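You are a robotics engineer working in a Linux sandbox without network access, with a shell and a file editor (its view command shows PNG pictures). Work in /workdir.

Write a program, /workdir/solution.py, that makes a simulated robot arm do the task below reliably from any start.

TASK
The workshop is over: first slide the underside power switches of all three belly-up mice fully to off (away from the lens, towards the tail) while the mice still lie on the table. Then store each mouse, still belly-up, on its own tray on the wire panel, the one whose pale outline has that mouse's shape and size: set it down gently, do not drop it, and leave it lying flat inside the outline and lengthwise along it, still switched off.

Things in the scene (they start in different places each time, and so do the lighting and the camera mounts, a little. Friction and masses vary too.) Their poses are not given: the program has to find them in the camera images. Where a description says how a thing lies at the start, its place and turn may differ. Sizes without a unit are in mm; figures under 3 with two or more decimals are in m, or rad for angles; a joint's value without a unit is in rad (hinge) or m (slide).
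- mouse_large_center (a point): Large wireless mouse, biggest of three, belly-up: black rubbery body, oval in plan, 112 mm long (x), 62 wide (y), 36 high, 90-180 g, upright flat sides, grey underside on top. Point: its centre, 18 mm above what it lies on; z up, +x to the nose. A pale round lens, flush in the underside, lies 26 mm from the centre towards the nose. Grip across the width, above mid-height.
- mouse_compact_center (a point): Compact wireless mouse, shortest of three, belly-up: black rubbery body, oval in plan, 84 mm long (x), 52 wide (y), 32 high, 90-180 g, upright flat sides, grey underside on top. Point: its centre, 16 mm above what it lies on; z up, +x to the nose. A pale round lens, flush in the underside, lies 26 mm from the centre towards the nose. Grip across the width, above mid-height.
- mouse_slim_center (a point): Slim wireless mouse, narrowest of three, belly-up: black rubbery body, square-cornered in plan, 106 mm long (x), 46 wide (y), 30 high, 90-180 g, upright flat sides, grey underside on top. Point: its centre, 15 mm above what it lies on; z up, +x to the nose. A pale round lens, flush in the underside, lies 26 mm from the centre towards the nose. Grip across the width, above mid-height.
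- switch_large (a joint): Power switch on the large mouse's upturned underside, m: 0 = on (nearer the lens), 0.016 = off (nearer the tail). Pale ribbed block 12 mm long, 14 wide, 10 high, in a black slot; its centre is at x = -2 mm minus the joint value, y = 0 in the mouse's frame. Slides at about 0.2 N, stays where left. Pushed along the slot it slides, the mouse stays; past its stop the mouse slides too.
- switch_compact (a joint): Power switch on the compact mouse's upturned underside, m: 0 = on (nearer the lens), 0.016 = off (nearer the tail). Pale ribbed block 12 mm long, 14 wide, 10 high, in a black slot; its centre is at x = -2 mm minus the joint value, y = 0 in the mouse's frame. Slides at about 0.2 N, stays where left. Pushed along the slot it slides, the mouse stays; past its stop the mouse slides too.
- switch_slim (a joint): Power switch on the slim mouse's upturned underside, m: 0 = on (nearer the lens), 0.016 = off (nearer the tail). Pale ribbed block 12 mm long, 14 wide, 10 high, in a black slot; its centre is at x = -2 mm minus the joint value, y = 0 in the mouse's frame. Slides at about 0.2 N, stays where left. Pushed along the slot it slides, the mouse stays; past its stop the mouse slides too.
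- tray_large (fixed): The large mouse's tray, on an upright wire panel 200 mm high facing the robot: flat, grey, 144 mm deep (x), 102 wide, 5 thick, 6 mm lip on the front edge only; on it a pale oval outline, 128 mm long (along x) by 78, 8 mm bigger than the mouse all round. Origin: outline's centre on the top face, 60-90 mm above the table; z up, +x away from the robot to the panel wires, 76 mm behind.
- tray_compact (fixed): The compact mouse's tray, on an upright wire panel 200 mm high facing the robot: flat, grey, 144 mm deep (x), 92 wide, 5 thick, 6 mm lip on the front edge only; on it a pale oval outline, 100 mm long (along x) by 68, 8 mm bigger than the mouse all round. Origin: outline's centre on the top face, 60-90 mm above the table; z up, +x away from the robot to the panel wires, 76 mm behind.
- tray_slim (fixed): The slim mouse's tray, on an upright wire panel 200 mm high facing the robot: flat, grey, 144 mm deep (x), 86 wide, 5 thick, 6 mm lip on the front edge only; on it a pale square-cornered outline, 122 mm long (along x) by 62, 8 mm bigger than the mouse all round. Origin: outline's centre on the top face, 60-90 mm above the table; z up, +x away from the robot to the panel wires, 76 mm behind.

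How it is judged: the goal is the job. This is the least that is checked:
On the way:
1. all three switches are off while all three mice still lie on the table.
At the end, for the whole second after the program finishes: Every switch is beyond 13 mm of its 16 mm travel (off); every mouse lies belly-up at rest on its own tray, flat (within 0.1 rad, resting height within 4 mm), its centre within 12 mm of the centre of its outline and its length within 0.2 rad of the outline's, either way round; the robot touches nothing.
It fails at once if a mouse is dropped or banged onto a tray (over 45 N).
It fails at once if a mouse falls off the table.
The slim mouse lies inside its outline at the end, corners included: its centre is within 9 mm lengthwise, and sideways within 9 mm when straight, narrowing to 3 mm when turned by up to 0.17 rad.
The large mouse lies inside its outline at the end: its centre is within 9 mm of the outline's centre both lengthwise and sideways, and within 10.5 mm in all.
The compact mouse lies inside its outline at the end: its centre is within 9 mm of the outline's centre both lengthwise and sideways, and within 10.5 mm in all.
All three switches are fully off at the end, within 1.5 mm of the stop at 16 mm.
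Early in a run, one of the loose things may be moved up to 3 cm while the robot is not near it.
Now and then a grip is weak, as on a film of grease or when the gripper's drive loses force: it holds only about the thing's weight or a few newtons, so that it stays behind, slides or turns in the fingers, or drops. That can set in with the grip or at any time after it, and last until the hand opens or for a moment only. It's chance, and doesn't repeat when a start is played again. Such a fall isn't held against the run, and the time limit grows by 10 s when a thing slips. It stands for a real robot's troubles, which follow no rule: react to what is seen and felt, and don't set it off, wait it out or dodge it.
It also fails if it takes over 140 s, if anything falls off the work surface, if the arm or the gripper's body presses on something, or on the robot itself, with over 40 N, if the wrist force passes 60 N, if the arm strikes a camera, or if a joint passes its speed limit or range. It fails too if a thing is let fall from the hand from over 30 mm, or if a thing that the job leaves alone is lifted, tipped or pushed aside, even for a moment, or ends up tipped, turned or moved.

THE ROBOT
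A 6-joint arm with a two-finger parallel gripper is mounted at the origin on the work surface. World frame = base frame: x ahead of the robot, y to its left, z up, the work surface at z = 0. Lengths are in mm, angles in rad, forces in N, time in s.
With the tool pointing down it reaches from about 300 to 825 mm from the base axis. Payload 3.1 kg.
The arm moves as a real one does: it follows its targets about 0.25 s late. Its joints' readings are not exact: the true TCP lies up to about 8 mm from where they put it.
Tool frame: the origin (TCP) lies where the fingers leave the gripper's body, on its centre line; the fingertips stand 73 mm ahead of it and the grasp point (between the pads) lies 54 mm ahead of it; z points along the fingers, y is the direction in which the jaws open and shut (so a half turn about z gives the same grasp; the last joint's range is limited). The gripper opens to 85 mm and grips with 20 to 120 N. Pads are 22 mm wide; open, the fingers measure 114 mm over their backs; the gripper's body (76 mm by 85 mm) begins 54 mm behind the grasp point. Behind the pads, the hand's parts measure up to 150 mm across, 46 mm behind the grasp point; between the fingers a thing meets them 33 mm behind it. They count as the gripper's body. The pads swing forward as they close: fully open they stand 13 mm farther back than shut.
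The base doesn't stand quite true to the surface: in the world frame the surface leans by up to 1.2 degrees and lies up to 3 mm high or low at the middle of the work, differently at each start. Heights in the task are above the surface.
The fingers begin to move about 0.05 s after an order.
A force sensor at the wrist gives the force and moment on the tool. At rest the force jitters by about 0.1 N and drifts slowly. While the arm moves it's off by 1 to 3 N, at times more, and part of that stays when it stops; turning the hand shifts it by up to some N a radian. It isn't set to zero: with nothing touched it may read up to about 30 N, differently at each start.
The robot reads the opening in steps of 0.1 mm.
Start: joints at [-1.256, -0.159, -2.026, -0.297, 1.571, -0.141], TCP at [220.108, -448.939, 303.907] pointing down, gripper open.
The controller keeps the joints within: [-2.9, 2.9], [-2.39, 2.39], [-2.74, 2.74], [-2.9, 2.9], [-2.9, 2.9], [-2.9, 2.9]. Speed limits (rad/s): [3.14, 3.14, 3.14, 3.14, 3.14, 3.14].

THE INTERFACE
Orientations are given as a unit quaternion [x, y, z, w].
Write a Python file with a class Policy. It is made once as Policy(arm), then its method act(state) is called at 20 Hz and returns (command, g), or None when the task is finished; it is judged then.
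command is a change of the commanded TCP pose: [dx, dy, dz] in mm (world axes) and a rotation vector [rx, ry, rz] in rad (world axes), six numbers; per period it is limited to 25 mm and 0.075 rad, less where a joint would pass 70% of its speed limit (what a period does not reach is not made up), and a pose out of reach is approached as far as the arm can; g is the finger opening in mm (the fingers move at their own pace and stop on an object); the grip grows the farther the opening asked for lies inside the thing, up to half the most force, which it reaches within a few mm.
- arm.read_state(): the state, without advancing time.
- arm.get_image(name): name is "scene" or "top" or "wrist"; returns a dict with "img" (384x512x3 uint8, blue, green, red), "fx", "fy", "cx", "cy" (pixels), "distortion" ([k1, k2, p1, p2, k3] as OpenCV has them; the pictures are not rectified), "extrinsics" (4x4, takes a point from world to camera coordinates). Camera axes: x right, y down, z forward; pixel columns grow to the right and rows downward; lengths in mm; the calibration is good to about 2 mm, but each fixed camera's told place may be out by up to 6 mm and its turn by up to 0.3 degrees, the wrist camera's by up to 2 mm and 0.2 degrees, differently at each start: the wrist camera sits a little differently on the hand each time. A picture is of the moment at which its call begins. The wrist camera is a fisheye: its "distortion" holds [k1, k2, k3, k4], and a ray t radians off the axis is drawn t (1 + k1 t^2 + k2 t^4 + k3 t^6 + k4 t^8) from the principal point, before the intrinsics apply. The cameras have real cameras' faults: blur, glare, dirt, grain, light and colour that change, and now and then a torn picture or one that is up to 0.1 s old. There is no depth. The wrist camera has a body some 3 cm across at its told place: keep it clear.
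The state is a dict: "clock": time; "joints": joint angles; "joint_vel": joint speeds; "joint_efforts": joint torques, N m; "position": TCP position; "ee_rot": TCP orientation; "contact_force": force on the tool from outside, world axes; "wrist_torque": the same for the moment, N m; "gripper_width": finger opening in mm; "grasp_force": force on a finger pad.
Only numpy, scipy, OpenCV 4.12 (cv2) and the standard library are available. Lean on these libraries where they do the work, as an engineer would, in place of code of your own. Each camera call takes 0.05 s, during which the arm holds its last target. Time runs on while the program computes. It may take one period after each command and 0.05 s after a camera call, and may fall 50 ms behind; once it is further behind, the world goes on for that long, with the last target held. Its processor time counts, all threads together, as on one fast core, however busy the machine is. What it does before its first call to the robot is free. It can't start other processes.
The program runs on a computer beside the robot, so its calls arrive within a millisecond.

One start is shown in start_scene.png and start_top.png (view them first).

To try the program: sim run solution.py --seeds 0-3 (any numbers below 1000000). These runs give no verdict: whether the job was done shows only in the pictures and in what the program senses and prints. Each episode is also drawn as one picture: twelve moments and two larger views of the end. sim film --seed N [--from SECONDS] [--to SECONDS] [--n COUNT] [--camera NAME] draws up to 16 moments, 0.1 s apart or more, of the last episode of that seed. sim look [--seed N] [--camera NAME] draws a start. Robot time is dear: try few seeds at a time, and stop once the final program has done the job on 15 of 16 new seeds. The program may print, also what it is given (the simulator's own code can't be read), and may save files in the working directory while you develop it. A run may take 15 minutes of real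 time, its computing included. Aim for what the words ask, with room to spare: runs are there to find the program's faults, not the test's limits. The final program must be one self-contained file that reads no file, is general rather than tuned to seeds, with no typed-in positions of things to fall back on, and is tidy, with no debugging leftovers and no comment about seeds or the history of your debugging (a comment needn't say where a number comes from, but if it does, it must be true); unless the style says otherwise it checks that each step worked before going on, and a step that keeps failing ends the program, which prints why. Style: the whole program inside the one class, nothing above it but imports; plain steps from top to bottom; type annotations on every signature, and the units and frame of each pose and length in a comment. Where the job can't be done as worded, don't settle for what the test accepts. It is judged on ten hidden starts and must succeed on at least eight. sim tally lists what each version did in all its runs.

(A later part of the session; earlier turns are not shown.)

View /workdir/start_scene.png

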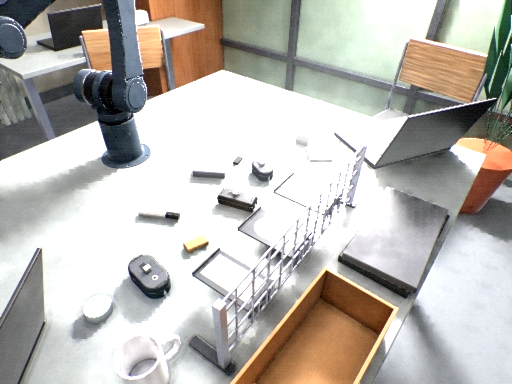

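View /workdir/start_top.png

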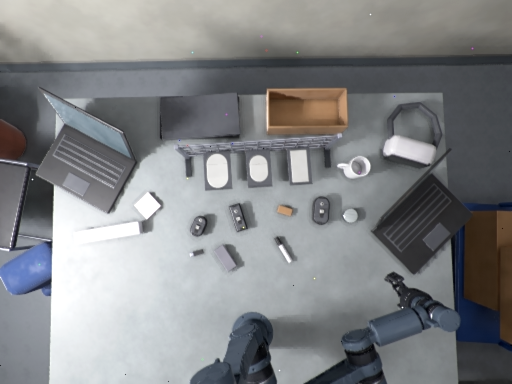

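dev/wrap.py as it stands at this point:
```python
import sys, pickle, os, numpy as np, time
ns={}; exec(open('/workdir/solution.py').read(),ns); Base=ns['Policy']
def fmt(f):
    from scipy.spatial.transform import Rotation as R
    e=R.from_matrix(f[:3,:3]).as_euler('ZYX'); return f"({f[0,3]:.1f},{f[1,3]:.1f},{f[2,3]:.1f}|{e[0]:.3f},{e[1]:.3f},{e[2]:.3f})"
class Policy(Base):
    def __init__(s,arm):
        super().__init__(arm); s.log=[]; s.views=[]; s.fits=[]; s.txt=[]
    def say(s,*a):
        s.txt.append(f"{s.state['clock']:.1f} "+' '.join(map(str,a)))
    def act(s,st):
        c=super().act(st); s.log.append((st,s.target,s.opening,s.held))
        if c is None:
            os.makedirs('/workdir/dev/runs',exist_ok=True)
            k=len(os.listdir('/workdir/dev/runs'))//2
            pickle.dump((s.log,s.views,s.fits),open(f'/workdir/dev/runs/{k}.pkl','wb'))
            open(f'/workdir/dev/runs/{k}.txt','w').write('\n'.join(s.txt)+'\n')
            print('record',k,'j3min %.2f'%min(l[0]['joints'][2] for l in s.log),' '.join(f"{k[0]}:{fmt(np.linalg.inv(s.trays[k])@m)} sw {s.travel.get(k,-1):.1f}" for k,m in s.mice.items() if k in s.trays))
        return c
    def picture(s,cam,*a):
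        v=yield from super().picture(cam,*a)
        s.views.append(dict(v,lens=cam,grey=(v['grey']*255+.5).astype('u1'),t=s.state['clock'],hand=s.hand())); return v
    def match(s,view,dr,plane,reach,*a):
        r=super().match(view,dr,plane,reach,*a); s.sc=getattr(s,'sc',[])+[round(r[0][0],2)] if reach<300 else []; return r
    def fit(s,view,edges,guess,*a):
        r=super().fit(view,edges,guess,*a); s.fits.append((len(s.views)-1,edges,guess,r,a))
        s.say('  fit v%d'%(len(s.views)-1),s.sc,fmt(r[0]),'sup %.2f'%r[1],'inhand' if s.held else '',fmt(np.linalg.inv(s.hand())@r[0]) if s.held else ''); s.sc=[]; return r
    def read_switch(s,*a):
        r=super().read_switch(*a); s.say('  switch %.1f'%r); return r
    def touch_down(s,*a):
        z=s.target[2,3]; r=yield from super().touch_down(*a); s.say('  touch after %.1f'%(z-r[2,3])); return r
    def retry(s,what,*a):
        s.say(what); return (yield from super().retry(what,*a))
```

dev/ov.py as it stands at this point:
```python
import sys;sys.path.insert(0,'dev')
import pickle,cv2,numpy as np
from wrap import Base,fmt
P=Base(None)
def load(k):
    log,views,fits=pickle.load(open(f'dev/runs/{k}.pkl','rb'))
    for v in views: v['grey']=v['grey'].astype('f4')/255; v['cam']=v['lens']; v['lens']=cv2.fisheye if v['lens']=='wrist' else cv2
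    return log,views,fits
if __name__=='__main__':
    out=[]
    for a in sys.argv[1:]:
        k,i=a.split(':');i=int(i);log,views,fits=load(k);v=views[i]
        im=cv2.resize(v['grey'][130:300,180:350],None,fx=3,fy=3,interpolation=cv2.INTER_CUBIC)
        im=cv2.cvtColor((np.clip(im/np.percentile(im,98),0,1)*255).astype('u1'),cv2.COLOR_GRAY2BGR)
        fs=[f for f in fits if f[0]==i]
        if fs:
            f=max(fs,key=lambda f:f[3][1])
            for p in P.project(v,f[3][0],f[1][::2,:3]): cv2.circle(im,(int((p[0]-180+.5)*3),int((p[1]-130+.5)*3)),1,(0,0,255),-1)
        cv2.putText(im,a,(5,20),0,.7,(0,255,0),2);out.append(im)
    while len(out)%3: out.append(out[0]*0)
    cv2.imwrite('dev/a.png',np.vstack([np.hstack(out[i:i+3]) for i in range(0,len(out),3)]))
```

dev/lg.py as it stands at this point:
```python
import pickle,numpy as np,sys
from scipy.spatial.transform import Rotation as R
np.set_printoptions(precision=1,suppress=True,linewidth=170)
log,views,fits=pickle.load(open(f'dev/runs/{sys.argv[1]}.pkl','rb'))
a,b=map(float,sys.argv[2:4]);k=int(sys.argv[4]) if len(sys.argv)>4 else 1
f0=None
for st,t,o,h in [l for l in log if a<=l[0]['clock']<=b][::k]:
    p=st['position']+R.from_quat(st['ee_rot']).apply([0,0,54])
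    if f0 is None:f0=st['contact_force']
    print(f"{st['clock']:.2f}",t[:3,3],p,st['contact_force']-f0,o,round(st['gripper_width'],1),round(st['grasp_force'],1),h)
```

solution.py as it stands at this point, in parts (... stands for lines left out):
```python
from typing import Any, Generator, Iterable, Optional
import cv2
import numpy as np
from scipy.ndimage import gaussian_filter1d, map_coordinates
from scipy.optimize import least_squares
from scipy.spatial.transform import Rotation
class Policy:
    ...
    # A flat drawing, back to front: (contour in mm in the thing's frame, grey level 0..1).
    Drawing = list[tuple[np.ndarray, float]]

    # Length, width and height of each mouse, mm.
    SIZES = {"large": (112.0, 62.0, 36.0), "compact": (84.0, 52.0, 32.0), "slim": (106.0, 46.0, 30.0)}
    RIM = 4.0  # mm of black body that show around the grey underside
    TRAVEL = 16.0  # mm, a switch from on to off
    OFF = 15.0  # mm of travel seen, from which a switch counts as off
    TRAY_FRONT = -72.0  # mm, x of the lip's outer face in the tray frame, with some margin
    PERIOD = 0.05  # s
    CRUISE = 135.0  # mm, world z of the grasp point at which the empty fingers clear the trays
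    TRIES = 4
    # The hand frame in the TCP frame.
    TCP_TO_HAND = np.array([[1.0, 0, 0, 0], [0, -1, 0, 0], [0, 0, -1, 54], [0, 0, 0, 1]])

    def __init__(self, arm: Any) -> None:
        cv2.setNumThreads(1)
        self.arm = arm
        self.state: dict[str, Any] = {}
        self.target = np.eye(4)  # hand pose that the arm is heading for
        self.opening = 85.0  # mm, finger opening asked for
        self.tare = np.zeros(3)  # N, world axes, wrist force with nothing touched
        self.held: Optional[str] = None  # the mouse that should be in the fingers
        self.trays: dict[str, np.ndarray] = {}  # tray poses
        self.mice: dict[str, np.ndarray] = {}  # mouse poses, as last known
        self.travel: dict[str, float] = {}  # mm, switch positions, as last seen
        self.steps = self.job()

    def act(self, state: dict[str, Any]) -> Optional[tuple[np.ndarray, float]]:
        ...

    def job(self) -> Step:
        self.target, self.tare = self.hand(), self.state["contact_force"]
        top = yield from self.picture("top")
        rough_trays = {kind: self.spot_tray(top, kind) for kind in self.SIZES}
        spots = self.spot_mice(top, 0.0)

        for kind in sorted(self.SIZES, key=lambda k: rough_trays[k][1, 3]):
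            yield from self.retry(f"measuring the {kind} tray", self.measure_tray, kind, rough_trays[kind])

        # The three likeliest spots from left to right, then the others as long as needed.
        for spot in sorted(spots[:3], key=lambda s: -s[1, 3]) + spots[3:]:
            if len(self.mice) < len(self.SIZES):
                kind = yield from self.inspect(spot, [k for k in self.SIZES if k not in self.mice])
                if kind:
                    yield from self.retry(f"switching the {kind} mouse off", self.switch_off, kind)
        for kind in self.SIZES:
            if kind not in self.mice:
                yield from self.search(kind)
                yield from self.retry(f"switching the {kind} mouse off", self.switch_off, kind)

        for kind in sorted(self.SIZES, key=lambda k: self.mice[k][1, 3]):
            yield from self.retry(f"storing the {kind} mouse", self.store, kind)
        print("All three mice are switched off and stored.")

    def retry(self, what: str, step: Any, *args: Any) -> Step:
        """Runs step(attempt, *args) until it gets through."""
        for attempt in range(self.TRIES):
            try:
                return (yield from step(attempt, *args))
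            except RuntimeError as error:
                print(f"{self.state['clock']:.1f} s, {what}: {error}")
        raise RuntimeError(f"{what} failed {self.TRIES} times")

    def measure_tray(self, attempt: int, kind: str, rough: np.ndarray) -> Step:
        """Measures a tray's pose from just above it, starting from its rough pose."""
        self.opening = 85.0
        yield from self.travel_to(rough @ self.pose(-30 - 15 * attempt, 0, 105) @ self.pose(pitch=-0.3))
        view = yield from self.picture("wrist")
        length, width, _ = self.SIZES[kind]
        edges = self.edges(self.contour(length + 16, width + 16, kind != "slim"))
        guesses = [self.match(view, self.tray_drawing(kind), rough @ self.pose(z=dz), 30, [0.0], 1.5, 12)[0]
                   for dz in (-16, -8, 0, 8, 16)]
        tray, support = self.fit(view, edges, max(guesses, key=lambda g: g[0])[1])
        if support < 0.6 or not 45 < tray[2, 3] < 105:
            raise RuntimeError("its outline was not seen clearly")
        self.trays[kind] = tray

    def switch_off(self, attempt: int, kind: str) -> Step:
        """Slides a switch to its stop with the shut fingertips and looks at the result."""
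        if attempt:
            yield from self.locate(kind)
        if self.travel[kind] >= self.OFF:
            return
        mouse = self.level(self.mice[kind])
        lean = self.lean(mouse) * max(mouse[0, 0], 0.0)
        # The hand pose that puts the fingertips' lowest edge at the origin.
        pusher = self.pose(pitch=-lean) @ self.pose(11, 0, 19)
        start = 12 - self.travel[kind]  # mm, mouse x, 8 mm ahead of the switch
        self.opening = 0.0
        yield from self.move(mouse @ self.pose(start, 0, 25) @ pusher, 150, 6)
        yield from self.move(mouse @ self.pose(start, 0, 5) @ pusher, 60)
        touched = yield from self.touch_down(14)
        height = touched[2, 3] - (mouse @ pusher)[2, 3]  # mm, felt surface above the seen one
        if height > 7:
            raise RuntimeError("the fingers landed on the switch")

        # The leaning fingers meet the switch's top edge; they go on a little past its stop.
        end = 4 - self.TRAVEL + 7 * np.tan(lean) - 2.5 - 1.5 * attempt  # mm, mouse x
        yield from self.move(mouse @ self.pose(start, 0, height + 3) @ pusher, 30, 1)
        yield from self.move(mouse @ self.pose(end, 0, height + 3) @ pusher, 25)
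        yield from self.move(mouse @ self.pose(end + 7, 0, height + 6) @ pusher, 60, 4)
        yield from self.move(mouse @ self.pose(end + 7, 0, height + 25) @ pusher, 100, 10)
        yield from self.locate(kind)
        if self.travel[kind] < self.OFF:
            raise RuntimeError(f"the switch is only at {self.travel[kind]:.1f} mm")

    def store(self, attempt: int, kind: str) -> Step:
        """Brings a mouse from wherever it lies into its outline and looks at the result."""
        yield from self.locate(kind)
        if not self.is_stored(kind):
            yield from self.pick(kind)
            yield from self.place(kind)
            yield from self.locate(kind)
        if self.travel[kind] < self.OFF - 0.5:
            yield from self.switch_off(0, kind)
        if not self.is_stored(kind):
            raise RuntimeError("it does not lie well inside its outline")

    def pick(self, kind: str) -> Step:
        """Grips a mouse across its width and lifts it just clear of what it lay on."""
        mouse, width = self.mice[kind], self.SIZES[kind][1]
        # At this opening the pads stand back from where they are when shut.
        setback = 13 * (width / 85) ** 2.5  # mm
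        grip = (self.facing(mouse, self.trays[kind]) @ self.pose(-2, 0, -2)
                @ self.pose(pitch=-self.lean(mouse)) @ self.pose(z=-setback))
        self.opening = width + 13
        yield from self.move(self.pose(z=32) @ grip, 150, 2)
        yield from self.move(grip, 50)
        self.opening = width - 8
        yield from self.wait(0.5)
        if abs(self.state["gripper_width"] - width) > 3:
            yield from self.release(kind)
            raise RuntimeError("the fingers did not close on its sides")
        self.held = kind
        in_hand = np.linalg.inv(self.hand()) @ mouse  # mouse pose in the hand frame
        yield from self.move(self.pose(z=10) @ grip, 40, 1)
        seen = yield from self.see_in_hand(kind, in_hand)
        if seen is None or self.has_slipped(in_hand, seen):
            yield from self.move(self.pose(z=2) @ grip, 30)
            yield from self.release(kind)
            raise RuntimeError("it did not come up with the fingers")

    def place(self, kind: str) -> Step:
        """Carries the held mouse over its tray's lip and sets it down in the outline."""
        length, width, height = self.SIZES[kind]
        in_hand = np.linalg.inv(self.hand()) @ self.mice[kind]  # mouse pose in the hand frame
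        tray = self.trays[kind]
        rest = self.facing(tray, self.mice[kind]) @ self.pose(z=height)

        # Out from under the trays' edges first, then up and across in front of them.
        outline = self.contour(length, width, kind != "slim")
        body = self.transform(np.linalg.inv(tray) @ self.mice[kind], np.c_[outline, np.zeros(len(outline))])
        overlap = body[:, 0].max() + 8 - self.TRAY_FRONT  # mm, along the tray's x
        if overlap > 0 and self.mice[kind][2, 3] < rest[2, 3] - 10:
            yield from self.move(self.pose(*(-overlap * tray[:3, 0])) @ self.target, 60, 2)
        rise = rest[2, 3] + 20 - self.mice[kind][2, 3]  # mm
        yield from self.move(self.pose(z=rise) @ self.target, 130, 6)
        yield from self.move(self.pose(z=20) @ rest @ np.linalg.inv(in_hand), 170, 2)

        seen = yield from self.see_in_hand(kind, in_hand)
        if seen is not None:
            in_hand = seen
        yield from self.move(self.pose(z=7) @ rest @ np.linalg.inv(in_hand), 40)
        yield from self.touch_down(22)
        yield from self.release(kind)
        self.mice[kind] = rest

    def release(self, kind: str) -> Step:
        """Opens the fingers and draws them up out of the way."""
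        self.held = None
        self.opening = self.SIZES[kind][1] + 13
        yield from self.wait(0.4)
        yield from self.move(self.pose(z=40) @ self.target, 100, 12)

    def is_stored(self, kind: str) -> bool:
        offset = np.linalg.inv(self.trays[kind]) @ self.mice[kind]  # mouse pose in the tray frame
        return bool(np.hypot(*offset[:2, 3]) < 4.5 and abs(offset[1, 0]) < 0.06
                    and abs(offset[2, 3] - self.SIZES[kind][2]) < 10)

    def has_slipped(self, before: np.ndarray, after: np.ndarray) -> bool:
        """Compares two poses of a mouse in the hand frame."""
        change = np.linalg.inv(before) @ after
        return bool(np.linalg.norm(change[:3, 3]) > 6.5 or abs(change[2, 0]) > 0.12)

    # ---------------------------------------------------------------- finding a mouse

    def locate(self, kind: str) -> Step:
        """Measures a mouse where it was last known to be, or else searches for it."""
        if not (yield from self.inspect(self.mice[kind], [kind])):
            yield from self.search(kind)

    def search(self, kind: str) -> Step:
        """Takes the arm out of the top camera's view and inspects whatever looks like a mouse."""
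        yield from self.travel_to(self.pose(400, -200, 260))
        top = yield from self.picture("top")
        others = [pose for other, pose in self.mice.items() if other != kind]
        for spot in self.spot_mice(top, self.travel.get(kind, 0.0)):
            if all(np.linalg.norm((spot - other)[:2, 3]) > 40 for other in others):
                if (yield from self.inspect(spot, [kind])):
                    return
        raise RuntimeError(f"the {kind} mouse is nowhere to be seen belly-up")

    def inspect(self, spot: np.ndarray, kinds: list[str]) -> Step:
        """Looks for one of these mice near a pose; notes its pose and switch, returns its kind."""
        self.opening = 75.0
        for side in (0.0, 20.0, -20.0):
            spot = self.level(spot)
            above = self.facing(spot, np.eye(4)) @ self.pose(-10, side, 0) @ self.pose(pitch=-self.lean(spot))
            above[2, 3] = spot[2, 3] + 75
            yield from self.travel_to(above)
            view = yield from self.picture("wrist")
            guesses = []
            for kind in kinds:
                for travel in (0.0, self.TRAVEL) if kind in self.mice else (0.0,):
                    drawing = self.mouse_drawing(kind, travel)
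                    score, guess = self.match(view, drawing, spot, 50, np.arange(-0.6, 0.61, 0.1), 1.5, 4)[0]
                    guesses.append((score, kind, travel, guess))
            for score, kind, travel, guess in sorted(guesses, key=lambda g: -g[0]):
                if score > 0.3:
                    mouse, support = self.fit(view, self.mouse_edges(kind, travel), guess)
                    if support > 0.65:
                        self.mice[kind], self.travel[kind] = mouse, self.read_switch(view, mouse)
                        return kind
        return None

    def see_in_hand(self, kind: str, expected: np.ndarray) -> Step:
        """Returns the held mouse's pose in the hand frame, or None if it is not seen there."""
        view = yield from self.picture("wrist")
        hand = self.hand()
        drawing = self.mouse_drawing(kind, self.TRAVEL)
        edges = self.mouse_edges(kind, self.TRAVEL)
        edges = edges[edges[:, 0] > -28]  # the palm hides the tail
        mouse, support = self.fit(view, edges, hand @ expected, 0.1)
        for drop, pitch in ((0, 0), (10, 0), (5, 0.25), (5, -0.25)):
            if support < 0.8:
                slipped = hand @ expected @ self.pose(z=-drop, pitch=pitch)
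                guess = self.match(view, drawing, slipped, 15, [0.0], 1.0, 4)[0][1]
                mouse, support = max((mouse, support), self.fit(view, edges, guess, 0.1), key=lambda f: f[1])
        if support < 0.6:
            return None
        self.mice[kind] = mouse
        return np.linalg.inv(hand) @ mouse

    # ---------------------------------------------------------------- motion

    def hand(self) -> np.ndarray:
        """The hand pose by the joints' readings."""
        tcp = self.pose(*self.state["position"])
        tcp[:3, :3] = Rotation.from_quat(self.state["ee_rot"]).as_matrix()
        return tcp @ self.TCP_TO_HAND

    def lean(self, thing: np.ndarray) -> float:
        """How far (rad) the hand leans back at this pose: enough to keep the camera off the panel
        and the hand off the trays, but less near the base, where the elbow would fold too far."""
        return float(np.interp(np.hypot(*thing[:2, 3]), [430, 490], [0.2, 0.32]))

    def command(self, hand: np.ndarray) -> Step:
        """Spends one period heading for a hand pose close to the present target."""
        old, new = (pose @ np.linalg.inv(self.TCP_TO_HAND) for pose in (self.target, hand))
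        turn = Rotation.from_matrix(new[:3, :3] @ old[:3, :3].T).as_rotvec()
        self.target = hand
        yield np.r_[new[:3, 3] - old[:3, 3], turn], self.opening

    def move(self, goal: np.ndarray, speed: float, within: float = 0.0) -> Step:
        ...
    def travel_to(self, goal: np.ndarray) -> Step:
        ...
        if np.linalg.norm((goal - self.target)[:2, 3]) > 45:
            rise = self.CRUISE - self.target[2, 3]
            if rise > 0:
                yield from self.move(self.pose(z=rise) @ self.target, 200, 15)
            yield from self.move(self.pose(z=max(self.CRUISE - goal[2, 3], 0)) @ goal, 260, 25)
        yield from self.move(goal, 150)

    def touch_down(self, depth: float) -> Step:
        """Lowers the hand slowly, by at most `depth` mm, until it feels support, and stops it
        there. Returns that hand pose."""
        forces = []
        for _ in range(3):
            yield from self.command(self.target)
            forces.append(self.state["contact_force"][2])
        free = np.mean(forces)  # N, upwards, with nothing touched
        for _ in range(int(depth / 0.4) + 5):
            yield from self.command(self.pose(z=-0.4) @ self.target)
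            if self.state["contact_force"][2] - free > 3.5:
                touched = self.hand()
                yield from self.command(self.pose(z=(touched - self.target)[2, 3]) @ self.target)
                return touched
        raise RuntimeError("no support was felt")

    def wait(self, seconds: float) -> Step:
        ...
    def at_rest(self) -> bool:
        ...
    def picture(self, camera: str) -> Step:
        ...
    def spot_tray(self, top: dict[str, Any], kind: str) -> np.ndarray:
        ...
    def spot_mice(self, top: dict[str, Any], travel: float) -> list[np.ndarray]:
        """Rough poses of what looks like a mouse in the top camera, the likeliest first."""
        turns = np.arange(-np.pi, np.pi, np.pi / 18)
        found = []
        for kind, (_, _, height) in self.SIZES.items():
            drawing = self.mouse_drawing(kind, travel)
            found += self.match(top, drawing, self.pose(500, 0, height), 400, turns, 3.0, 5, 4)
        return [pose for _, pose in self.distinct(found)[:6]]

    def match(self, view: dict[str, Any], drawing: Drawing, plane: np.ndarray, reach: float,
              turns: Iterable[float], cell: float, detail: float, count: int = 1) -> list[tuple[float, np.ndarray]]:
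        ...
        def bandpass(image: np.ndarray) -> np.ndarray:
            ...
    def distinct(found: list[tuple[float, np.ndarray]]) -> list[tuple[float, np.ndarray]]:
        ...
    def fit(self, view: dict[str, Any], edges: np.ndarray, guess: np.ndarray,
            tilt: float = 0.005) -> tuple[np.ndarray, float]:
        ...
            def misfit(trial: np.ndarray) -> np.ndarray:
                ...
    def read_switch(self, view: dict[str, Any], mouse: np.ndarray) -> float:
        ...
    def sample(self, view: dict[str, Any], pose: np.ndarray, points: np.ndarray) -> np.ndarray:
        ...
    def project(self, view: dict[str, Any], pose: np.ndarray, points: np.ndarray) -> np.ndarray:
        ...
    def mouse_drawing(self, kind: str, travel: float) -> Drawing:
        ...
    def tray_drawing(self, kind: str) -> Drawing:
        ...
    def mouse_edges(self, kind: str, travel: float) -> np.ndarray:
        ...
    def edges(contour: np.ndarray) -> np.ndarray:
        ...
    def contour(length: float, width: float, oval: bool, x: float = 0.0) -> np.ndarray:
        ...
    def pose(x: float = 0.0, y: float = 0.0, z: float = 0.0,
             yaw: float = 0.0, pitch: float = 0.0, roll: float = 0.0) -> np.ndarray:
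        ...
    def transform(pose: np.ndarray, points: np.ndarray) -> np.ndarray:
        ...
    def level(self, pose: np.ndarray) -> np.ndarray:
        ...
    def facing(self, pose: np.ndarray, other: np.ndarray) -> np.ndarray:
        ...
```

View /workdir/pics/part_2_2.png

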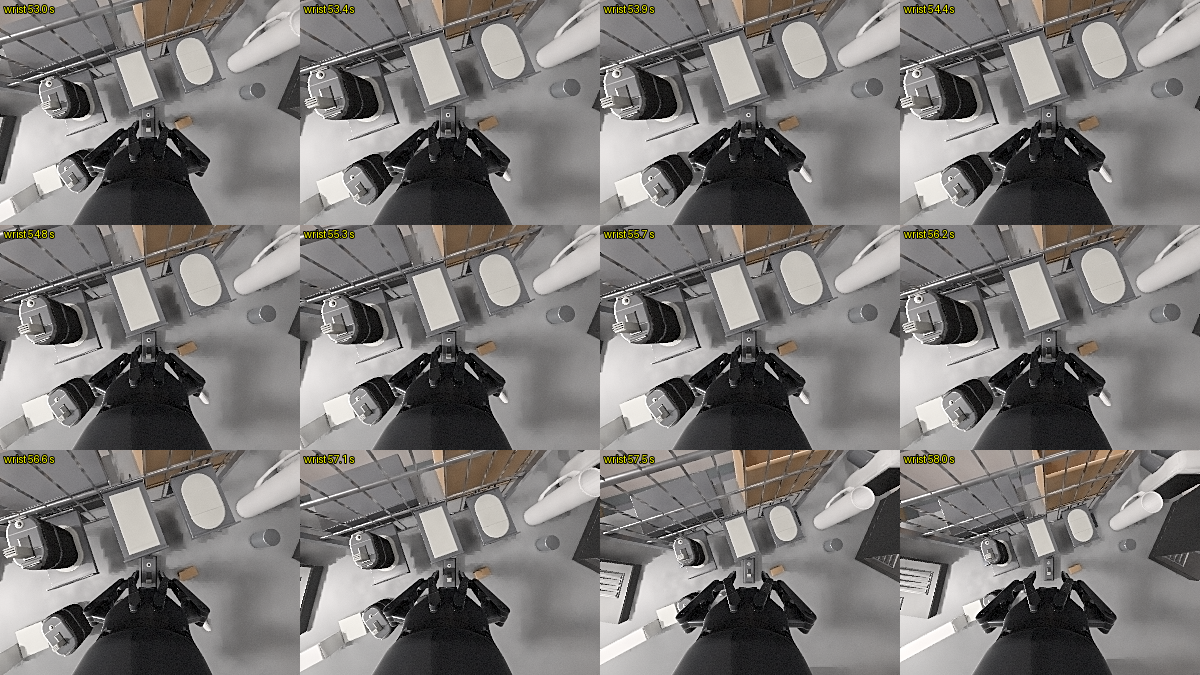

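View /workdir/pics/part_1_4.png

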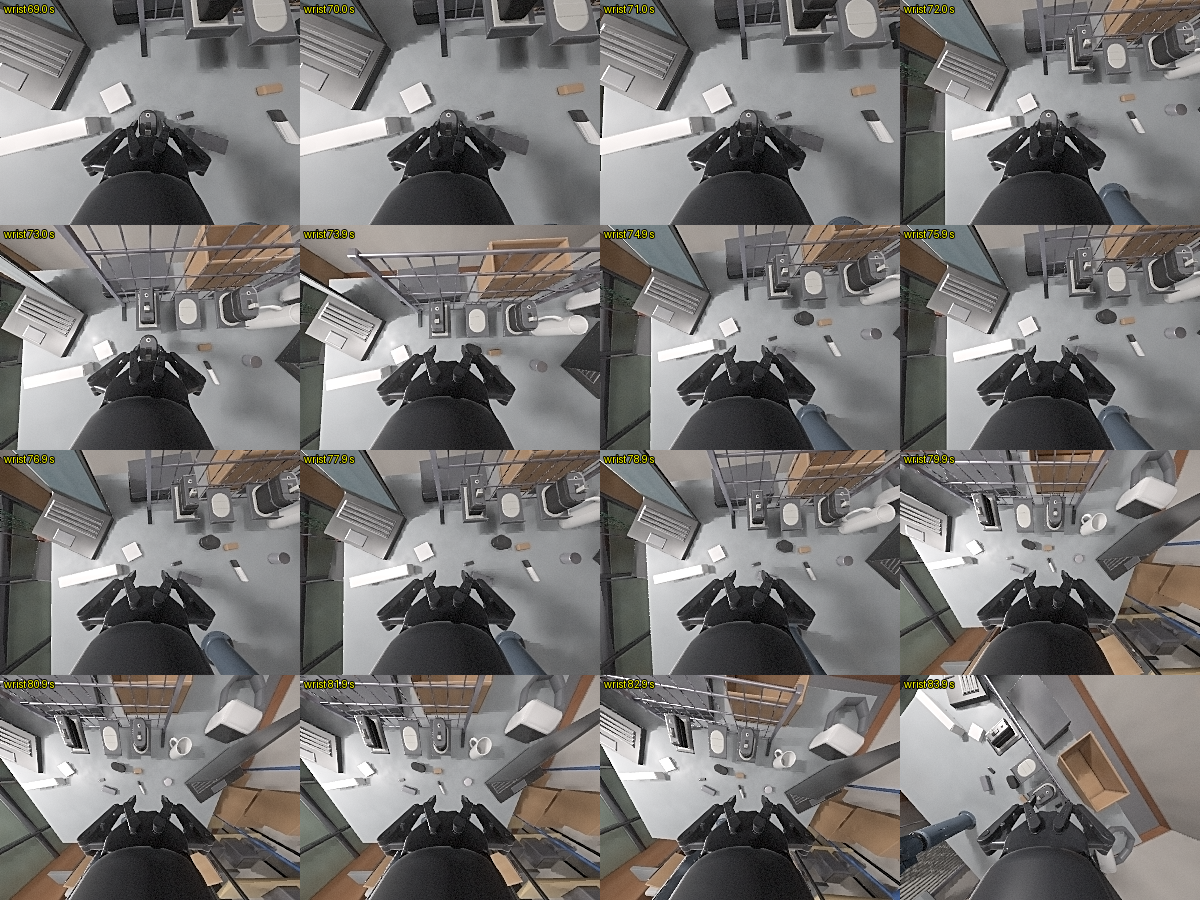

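```bash
cd /workdir; cat > dev/k.py <<'E'
import pickle,numpy as np
from scipy.spatial.transform import Rotation as R
from scipy.optimize import least_squares
S=[l[0] for k in (0,1,2) for l in pickle.load(open(f'dev/runs/{k}.pkl','rb'))[0]][::5]
J=np.array([s['joints'] for s in S]);P=np.array([s['position'] for s in S]);Z=R.from_quat([s['ee_rot'] for s in S]).apply([0,0,1])
def D(p,P,Z,j1):
    d,e,h,o=p[:4];n=np.c_[-np.sin(j1),np.cos(j1),0*j1];rad=np.c_[np.cos(j1),np.sin(j1),0*j1]
    u=np.cross(Z,n);u/=np.linalg.norm(u,axis=1)[:,None]
    W=P-d*Z-e*u
    return np.hypot((W*rad).sum(1)-o,W[:,2]-h)
f=lambda p:D(p,P,Z,J[:,0])-np.sqrt(p[4]+p[5]*np.cos(J[:,2]+p[6]))
r=least_squares(f,[250,0,300,0,4e5,3.8e5,0],x_scale=[1,1,1,1,1e3,1e3,.01]);p=r.x;print(p,r.fun.std())
Dm=np.sqrt(p[4]+p[5]*np.cos(-2.73+p[6]))
for t in (0,.2,.25,.28,.32):
    o=[]
    for z in (25,60,100,140,170):
        x=np.arange(250,520.);Zt=np.tile([np.sin(t),0,-np.cos(t)],(len(x),1));Pp=np.c_[x,0*x,0*x+z]-54*Zt
        j1=-np.arcsin(71/(Pp-p[0]*Zt)[:,0].clip(80))
        o.append(x[D(p,Pp,Zt,j1)>Dm][0])
    print(t,o)
E
python3 dev/k.py
```

```text
[ 1.59910000e+02  2.07650000e+02  2.34230000e+02  3.08699588e-12
  2.41263125e+05  2.40928235e+05 -3.39249522e-15] 9.271994854219719e-14
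0 [np.float64(358.0), np.float64(353.0), np.float64(335.0), np.float64(295.0), np.float64(250.0)]
0.2 [np.float64(391.0), np.float64(397.0), np.float64(393.0), np.float64(376.0), np.float64(352.0)]
0.25 [np.float64(395.0), np.float64(404.0), np.float64(403.0), np.float64(391.0), np.float64(372.0)]
0.28 [np.float64(397.0), np.float64(408.0), np.float64(409.0), np.float64(399.0), np.float64(382.0)]
0.32 [np.float64(398.0), np.float64(411.0), np.float64(416.0), np.float64(409.0), np.float64(395.0)]
/workdir/dev/k.py:11: RuntimeWarning: invalid value encountered in sqrt
  f=lambda p:D(p,P,Z,J[:,0])-np.sqrt(p[4]+p[5]*np.cos(J[:,2]+p[6]))
```

```bash
cd /workdir; python3 - <<'E'
s=open('solution.py').read()
def between(a,b,new):
    global s
    i=s.index(a); j=s.index(b,i); s=s[:i]+new+s[j:]
def rep(a,b):
    global s
    assert s.count(a)==1,a
    s=s.replace(a,b)
rep("OFF = 15.0 ","OFF = 14.8 ")
rep("""    CRUISE = 135.0  # mm, world z of the grasp point at which the empty fingers clear the trays
""","")
rep("""    PERIOD = 0.05""","""    PANEL_X, PANEL_TOP = 76.0, 200.0  # mm: the wires' x in the tray frame, their top's world z
    PERIOD = 0.05""")
rep("""        self.trays: dict""","""        self.in_hand = np.eye(4)  # its pose in the hand frame
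        self.trays: dict""")
rep("""        rough_trays = {kind: self.spot_tray(top, kind) for kind in self.SIZES}
""","""        self.trays = {kind: self.spot_tray(top, kind) for kind in self.SIZES}
""")
rep("""key=lambda k: rough_trays[k][1, 3]""","key=lambda k: self.trays[k][1, 3]")
rep("self.measure_tray, kind, rough_trays[kind])","self.measure_tray, kind)")
rep('''kind: str, rough: np.ndarray) -> Step:
        """Measures a tray's pose from just above it, starting from its rough pose."""
''','''kind: str) -> Step:
        """Improves a tray's rough pose by a look from just above it."""
        rough = self.trays[kind]
''')
rep("""        for kind in sorted(self.SIZES, key=lambda k: self.mice[k][1, 3]):""","""        # The shortest way first, so that the long ways pass over fewer mice.
        for kind in sorted(self.SIZES, key=lambda k: abs((self.mice[k] - self.trays[k])[1, 3])):""")
rep("- 2.5 - 1.5 * attempt","- 2 - attempt")
between("    def store(","    def release(",'''    def store(self, attempt: int, kind: str) -> Step:
        """Brings a mouse from wherever it is into its outline and looks at the result."""
        if not self.held:
            yield from self.locate(kind)
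            if not self.is_stored(kind):
                yield from self.pick(kind)
        if self.held:
            yield from self.carry(kind, 12 + 5 * attempt)
            yield from self.set_down(kind)
            yield from self.locate(kind)
        if self.travel[kind] < self.OFF:
            yield from self.switch_off(1, kind)
        if not self.is_stored(kind):
            raise RuntimeError("it does not lie well inside its outline")

    def pick(self, kind: str) -> Step:
        """Grips a mouse across its width and lifts it just clear of what it lay on."""
        mouse, width = self.mice[kind], self.SIZES[kind][1]
        setback = 13 * (width / 85) ** 2.5  # mm that the pads stand back at this opening
        grip = (self.facing(mouse, self.trays[kind]) @ self.pose(z=-2)
                @ self.pose(pitch=-self.lean(mouse)) @ self.pose(z=-setback))
        self.opening = width + 13
        yield from self.move(self.pose(z=32) @ grip, 150, 2)
        yield from self.move(grip, 50, limit=8)
        self.opening = width - 8
        yield from self.wait(0.4)
        if abs(self.state["gripper_width"] - width) > 3.5:
            yield from self.release(kind)
            raise RuntimeError("the fingers did not close on its sides")

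        self.held, self.in_hand = kind, np.linalg.inv(self.hand()) @ mouse
        yield from self.move(self.pose(z=12) @ grip, 40, 1)
        slip = yield from self.see_slip(kind)
        if slip > 6:
            yield from self.move(self.pose(z=2) @ grip, 30)
            yield from self.release(kind)
            self.mice[kind] = mouse
            raise RuntimeError("it did not come up with the fingers")

    def carry(self, kind: str, margin: float) -> Step:
        """Takes the held mouse to above its outline, along a lane in front of the trays and
        then straight in over the lip. `margin` is the room (mm) left to the trays."""
        length, width, height = self.SIZES[kind]
        tray = self.level(self.trays[kind])
        # Mouse poses in the tray frame.
        now = np.linalg.inv(tray) @ self.target @ self.in_hand
        over = self.facing(self.pose(z=height + 8 + margin), now)
        way = []
        if abs(now[1, 3]) > 30 or now[2, 3] < height - 10:
            nose = self.transform(now, np.insert(self.contour(length, width, kind != "slim"), 2, 0, axis=1))[:, 0].max()
            backed = self.pose(x=min(self.TRAY_FRONT - margin - nose, 0)) @ now
            # Low, in case it falls, but above the switches of the mice on the table.
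            raised = self.pose(z=max(64 + height - tray[2, 3] - now[2, 3], 0)) @ backed
            in_front = self.pose(x=self.TRAY_FRONT - margin - length / 2) @ over
            way = [(backed, 60, 3), (raised, 130, 8), (in_front, 190, 6)]
        for mouse, speed, within in way + [(over, 150, 2)]:
            yield from self.move(tray @ mouse @ np.linalg.inv(self.in_hand), speed, within)

    def set_down(self, kind: str) -> Step:
        """Lowers the held mouse, as it is now seen to sit in the hand, until its tray bears it."""
        yield from self.see_slip(kind)
        rest = self.facing(self.trays[kind], self.target @ self.in_hand) @ self.pose(z=self.SIZES[kind][2])
        hand = self.pose(z=6) @ rest @ np.linalg.inv(self.in_hand)
        if self.meets_panel(hand):  # levelling a tipped mouse would take the camera too far forward
            hand = self.pose(*(rest - self.target @ self.in_hand)[:2, 3]) @ self.target
        yield from self.move(hand, 40, limit=8)
        yield from self.touch_down(25)
        yield from self.release(kind)
        self.mice[kind] = rest

''')
between("    def has_slipped(","    # ---------------------------------------------------------------- finding","")
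between("    def search(","            view = yield from self.picture(\"wrist\")\n            guesses",'''    def search(self, kind: str) -> Step:
        """Takes the arm out of the top camera's view and inspects whatever looks like a mouse."""
        yield from self.travel_to(self.pose(320, -240, 200, yaw=-0.5))
        top = yield from self.picture("top")
        others = [pose for other, pose in self.mice.items() if other != kind]
        for spot in self.spot_mice(top, self.travel.get(kind, 0.0)):
            if all(np.linalg.norm((spot - other)[:2, 3]) > 40 for other in others):
                if (yield from self.inspect(self.landing(spot, kind), [kind])):
                    return
        raise RuntimeError(f"the {kind} mouse is nowhere to be seen belly-up")

    def landing(self, pose: np.ndarray, kind: str) -> np.ndarray:
        """The pose a mouse has when it lies on the tray or the table under this pose."""
        lying = self.level(pose)
        lying[2, 3] = self.SIZES[kind][2]
        for tray in self.trays.values():
            x, y = (np.linalg.inv(tray) @ pose)[:2, 3]
            if x > self.TRAY_FRONT and abs(y) < 55:
                lying[2, 3] += tray[2, 3]
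        return lying

    def inspect(self, spot: np.ndarray, kinds: list[str]) -> Step:
        """Looks for one of these mice near a pose; notes its pose and switch, returns its kind."""
        self.opening = 75.0
        spot = self.level(spot)
        tray = self.level(self.trays[kinds[0]])
        # The later looks are from higher up, which shifts glare and shadow, and allow any turn.
        for back, rise, swing in ((10, 75, 0.6), (25, 105, np.pi)):
            x, y = (np.linalg.inv(tray) @ spot)[:2, 3]
            turn = (np.linalg.inv(tray) @ self.facing(spot, tray))[1, 0]  # sine of its yaw to the trays
            above = tray @ self.pose(min(x, 0) - back, y, yaw=np.clip(turn, -0.5, 0.5), pitch=-self.lean(spot))
            above[:2, 3] *= max(405 / np.hypot(*above[:2, 3]), 1)  # within the elbow's range
            above[2, 3] = spot[2, 3] + rise
            if x > self.TRAY_FRONT - 30 and spot[2, 3] < tray[2, 3]:
                above[2, 3] = max(above[2, 3], self.cruise() - 30)
            yield from self.travel_to(above)
''')
rep("np.arange(-0.6, 0.61, 0.1), 1.5, 4)","np.arange(-swing, swing, 0.1), 1.5, 4)")
between("    def see_in_hand(","    # ---------------------------------------------------------------- motion",'''    def see_slip(self, kind: str) -> Step:
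        """Measures the held mouse's pose in the hand anew. Returns how far (mm) its nose or tail
        has slipped, infinity if it is not seen."""
        view = yield from self.picture("wrist")
        expected = self.hand() @ self.in_hand
        drawing = self.mouse_drawing(kind, self.TRAVEL)
        edges = self.mouse_edges(kind, self.TRAVEL)
        edges = edges[edges[:, 0] > -28]  # the palm hides the tail
        mouse, support = self.fit(view, edges, expected, 0.1)
        for drop, pitch in ((0, 0), (10, 0), (5, 0.25), (5, -0.25)):
            if support < 0.8:
                guess = self.match(view, drawing, expected @ self.pose(z=-drop, pitch=pitch), 15, [0.0], 1.0, 4)[0][1]
                mouse, support = max((mouse, support), self.fit(view, edges, guess, 0.1), key=lambda f: f[1])
        if support < 0.6:
            return np.inf
        self.in_hand = np.linalg.inv(self.hand()) @ mouse
        ends = np.array([[40.0, 0, 0], [-40, 0, 0]])  # mm, mouse frame
        return float(np.linalg.norm(self.transform(mouse, ends) - self.transform(expected, ends), axis=1).max())

''')
rep("[430, 490], [0.2, 0.32]","[420, 490], [0.22, 0.3]")
between("    def command(","    def touch_down(",'''    def cruise(self) -> float:
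        """The world z (mm) of the grasp point at which the fingers clear mice on the trays."""
        return max(tray[2, 3] for tray in self.trays.values()) + 78

    def meets_panel(self, hand: np.ndarray) -> bool:
        """Whether a hand pose brings the camera, the body or a knuckle close to the panel."""
        # Balls in the hand frame: x, y, z, radius in mm.
        balls = np.array([[74, -5, 124, 16], [0, 0, 95, 45], [0, 58, 46, 20], [0, -58, 46, 20]])
        centres = self.transform(hand, balls[:, :3])
        ahead = self.PANEL_X - self.transform(np.linalg.inv(self.trays["large"]), centres)[:, 0]
        above = centres[:, 2] - self.PANEL_TOP
        return bool((np.hypot(ahead.clip(0), above.clip(0)) < balls[:, 3] + 8).any())

    def command(self, hand: np.ndarray) -> Step:
        """Spends one period heading for a hand pose close to the present target."""
        old, new = (pose @ np.linalg.inv(self.TCP_TO_HAND) for pose in (self.target, hand))
        turn = Rotation.from_matrix(new[:3, :3] @ old[:3, :3].T).as_rotvec()
        self.target = hand
        yield np.r_[new[:3, 3] - old[:3, 3], turn], self.opening
        if self.held and self.state["gripper_width"] < self.SIZES[self.held][1] - 4.5:
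            self.mice[self.held] = self.landing(self.hand() @ self.in_hand, self.held)
            self.held = None
            raise RuntimeError("it slipped out of the fingers")

    def move(self, goal: np.ndarray, speed: float, within: float = 0.0, limit: float = 15.0) -> Step:
        """Moves the hand straight to a pose at a mean speed (mm/s), and waits until it is `within`
        mm of it or at rest. Backs off if it meets a force of more than `limit` N."""
        if self.meets_panel(goal):
            raise RuntimeError("the hand would come too near the panel")
        start = self.target
        shift = goal[:3, 3] - start[:3, 3]
        turn = Rotation.from_matrix(goal[:3, :3] @ start[:3, :3].T).as_rotvec()
        periods = int(max(np.linalg.norm(shift) / speed, np.linalg.norm(turn) / 0.7) / self.PERIOD) + 1
        for i in range(1, periods + 25):
            share = min(i / periods, 1.0)
            share = share * share * (3 - 2 * share)
            hand = self.pose(*(start[:3, 3] + share * shift))
            hand[:3, :3] = Rotation.from_rotvec(share * turn).as_matrix() @ start[:3, :3]
            yield from self.command(hand)
            if np.linalg.norm(self.state["contact_force"] - self.tare) > limit:
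                yield from self.back_off(start)
                raise RuntimeError("the hand ran into something")
            distance = np.linalg.norm((self.hand() - goal)[:3, 3])
            if i >= periods and (distance < within or i > periods + 6 and self.at_rest()):
                break
        if distance > within + 8:
            self.target = self.hand()
            raise RuntimeError("the arm did not get there")

    def back_off(self, start: np.ndarray) -> Step:
        """Takes the hand, as fast as it may, up to 10 mm back towards the pose it came from."""
        here = self.hand()[:3, 3]
        way = start[:3, 3] - here
        goal = here + way * 10 / max(np.linalg.norm(way), 10)
        for _ in range(10):
            shift = goal - self.target[:3, 3]
            yield from self.command(self.pose(*(shift * 24 / max(np.linalg.norm(shift), 24))) @ self.target)

    def travel_to(self, goal: np.ndarray) -> Step:
        """Moves the empty hand to a pose; if that is far, by a way above everything on the trays."""
        if np.linalg.norm((goal - self.target)[:2, 3]) > 45:
            rise = self.cruise() - self.target[2, 3]
            if rise > 0:
                yield from self.move(self.pose(z=rise) @ self.target, 200, 15)
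            yield from self.move(self.pose(z=max(self.cruise() - goal[2, 3], 0)) @ goal, 260, 25)
        yield from self.move(goal, 150)

''')
rep("""        return [pose for _, pose in self.distinct(found)[:6]]""","""        to_tray = np.linalg.inv(self.trays["large"])
        return [pose for _, pose in self.distinct(found) if (to_tray @ pose)[0, 3] < 30][:6]""")
open('solution.py','w').write(s)

w=open('dev/wrap.py').read()
w=w[:w.index('class Policy')]+'''class Policy(Base):
    def __init__(s,arm):
        super().__init__(arm); s.nv=0; s.f=None
    def put(s,tag,x):
        if s.f is None:
            k=0
            while True:
                try: s.t=open(f'/workdir/dev/runs/{k}.txt','x'); break
                except FileExistsError: k+=1
            s.f=open(f'/workdir/dev/runs/{k}.pkl','wb'); print('record',k)
        pickle.dump((tag,x),s.f); s.f.flush()
    def say(s,*a):
        s.t.write(f"{s.state['clock']:.1f} "+' '.join(map(str,a))+'\\n'); s.t.flush()
    def act(s,st):
        s.put(0,(st,s.target,s.opening,s.held))
        return super().act(st)
    def job(s):
        yield from super().job()
        print('t=%.0f'%s.state['clock'],' '.join(f"{k[0]}:{fmt(np.linalg.inv(s.trays[k])@m)} sw {s.travel.get(k,-1):.1f}" for k,m in s.mice.items() if k in s.trays))
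    def picture(s,cam,*a):
        v=yield from super().picture(cam,*a); s.nv+=1
        s.put(1,dict(v,lens=cam,grey=(v['grey']*255+.5).astype('u1'),t=s.state['clock'],hand=s.hand())); return v
    def match(s,view,dr,plane,reach,*a):
        r=super().match(view,dr,plane,reach,*a); s.sc=getattr(s,'sc',[])+[round(r[0][0],2)] if reach<300 else []; return r
    def fit(s,view,edges,guess,*a):
        r=super().fit(view,edges,guess,*a); s.put(2,(s.nv-1,edges,guess,r,a))
        s.say('  fit v%d'%(s.nv-1),s.sc,fmt(r[0]),'sup %.2f'%r[1],'inhand' if s.held else '',fmt(np.linalg.inv(s.hand())@r[0]) if s.held else ''); s.sc=[]; return r
    def read_switch(s,*a):
        r=super().read_switch(*a); s.say('  switch %.1f'%r); return r
    def see_slip(s,*a):
        r=yield from super().see_slip(*a); s.say('  slip %.1f'%r); return r
    def touch_down(s,*a):
        z=s.target[2,3]; r=yield from super().touch_down(*a); s.say('  touch after %.1f'%(z-r[2,3])); return r
    def retry(s,what,*a):
        s.say(what); return (yield from super().retry(what,*a))
def raw(k):
    out=([],[],[]); f=open(f'/workdir/dev/runs/{k}.pkl','rb')
    try:
        while True:
            x=pickle.load(f)
            if len(x)==3: return x
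            out[x[0]].append(x[1])
    except EOFError: return out
'''
open('dev/wrap.py','w').write(w)
E
sed -i "s/pickle.load(open(f'dev\/runs\/{k}.pkl','rb'))/raw(k)/; s/import Base,fmt/import Base,fmt,raw/" dev/ov.py
sed -i "s/pickle.load(open(f'dev\/runs\/{sys.argv\[1\]}.pkl','rb'))/__import__('wrap').raw(sys.argv[1])/" dev/lg.py
time sim run dev/wrap.py --seeds 2,4,5,6 || true
```

```text
seed 2: ran (84.16 s, 4.01 s of it while the program computed)
  peaks (forces smoothed over 0.04 s; joint_speed as a share of its limit): {'wrist_N': 8.65, 'joint_speed': 0.3}
  printed:
    record 6
    8.8 s, measuring the compact tray: the hand ran into something
    All three mice are switched off and stored.
    t=83 l:(0.1,-0.1,36.1|-0.004,-0.000,0.000) sw 15.9 s:(0.4,0.5,29.4|0.003,-0.003,-0.001) sw 15.8 c:(0.1,-0.1,31.2|-0.002,0.001,0.001) sw 16.1
seed 4: ran (84.38 s, 2.88 s of it while the program computed)
  peaks (forces smoothed over 0.04 s; joint_speed as a share of its limit): {'wrist_N': 8.84, 'joint_speed': 0.28}
  printed:
    record 4
    All three mice are switched off and stored.
    t=83 c:(0.2,0.1,31.0|-0.002,0.004,0.000) sw 16.1 l:(-0.2,0.1,35.4|-0.002,0.005,-0.000) sw 15.8 s:(0.1,0.3,27.9|-0.002,0.002,0.002) sw 16.5
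seed 5: stopped at 24.01 s: the force at the wrist passed 60 N (24.01 s, 2.74 s of it while the program computed)
  peaks (forces smoothed over 0.04 s; joint_speed as a share of its limit): {'wrist_N': 61.57, 'joint_speed': 0.25}
  printed:
    record 3
    22.0 s, switching the compact mouse off: the hand ran into something
seed 6: ran (79.83 s, 3.02 s of it while the program computed)
  peaks (forces smoothed over 0.04 s; joint_speed as a share of its limit): {'wrist_N': 11.68, 'joint_speed': 0.51}
  printed:
    record 5
    All three mice are switched off and stored.
    t=78 l:(0.4,0.0,35.8|-0.005,0.008,0.001) sw 15.6 s:(0.0,0.3,28.5|0.001,-0.004,-0.001) sw 15.5 c:(0.5,0.2,31.3|-0.001,0.003,0.000) sw 15.7
seed 2 drawn, picture: /workdir/pics/film_18_2.png
seed 4 drawn, picture: /workdir/pics/film_18_4.png
seed 5 drawn, picture: /workdir/pics/film_18_5.png
seed 6 drawn, picture: /workdir/pics/film_18_6.png
4 run

real	3m0.633s
user	0m0.056s
sys	0m0.009s
```

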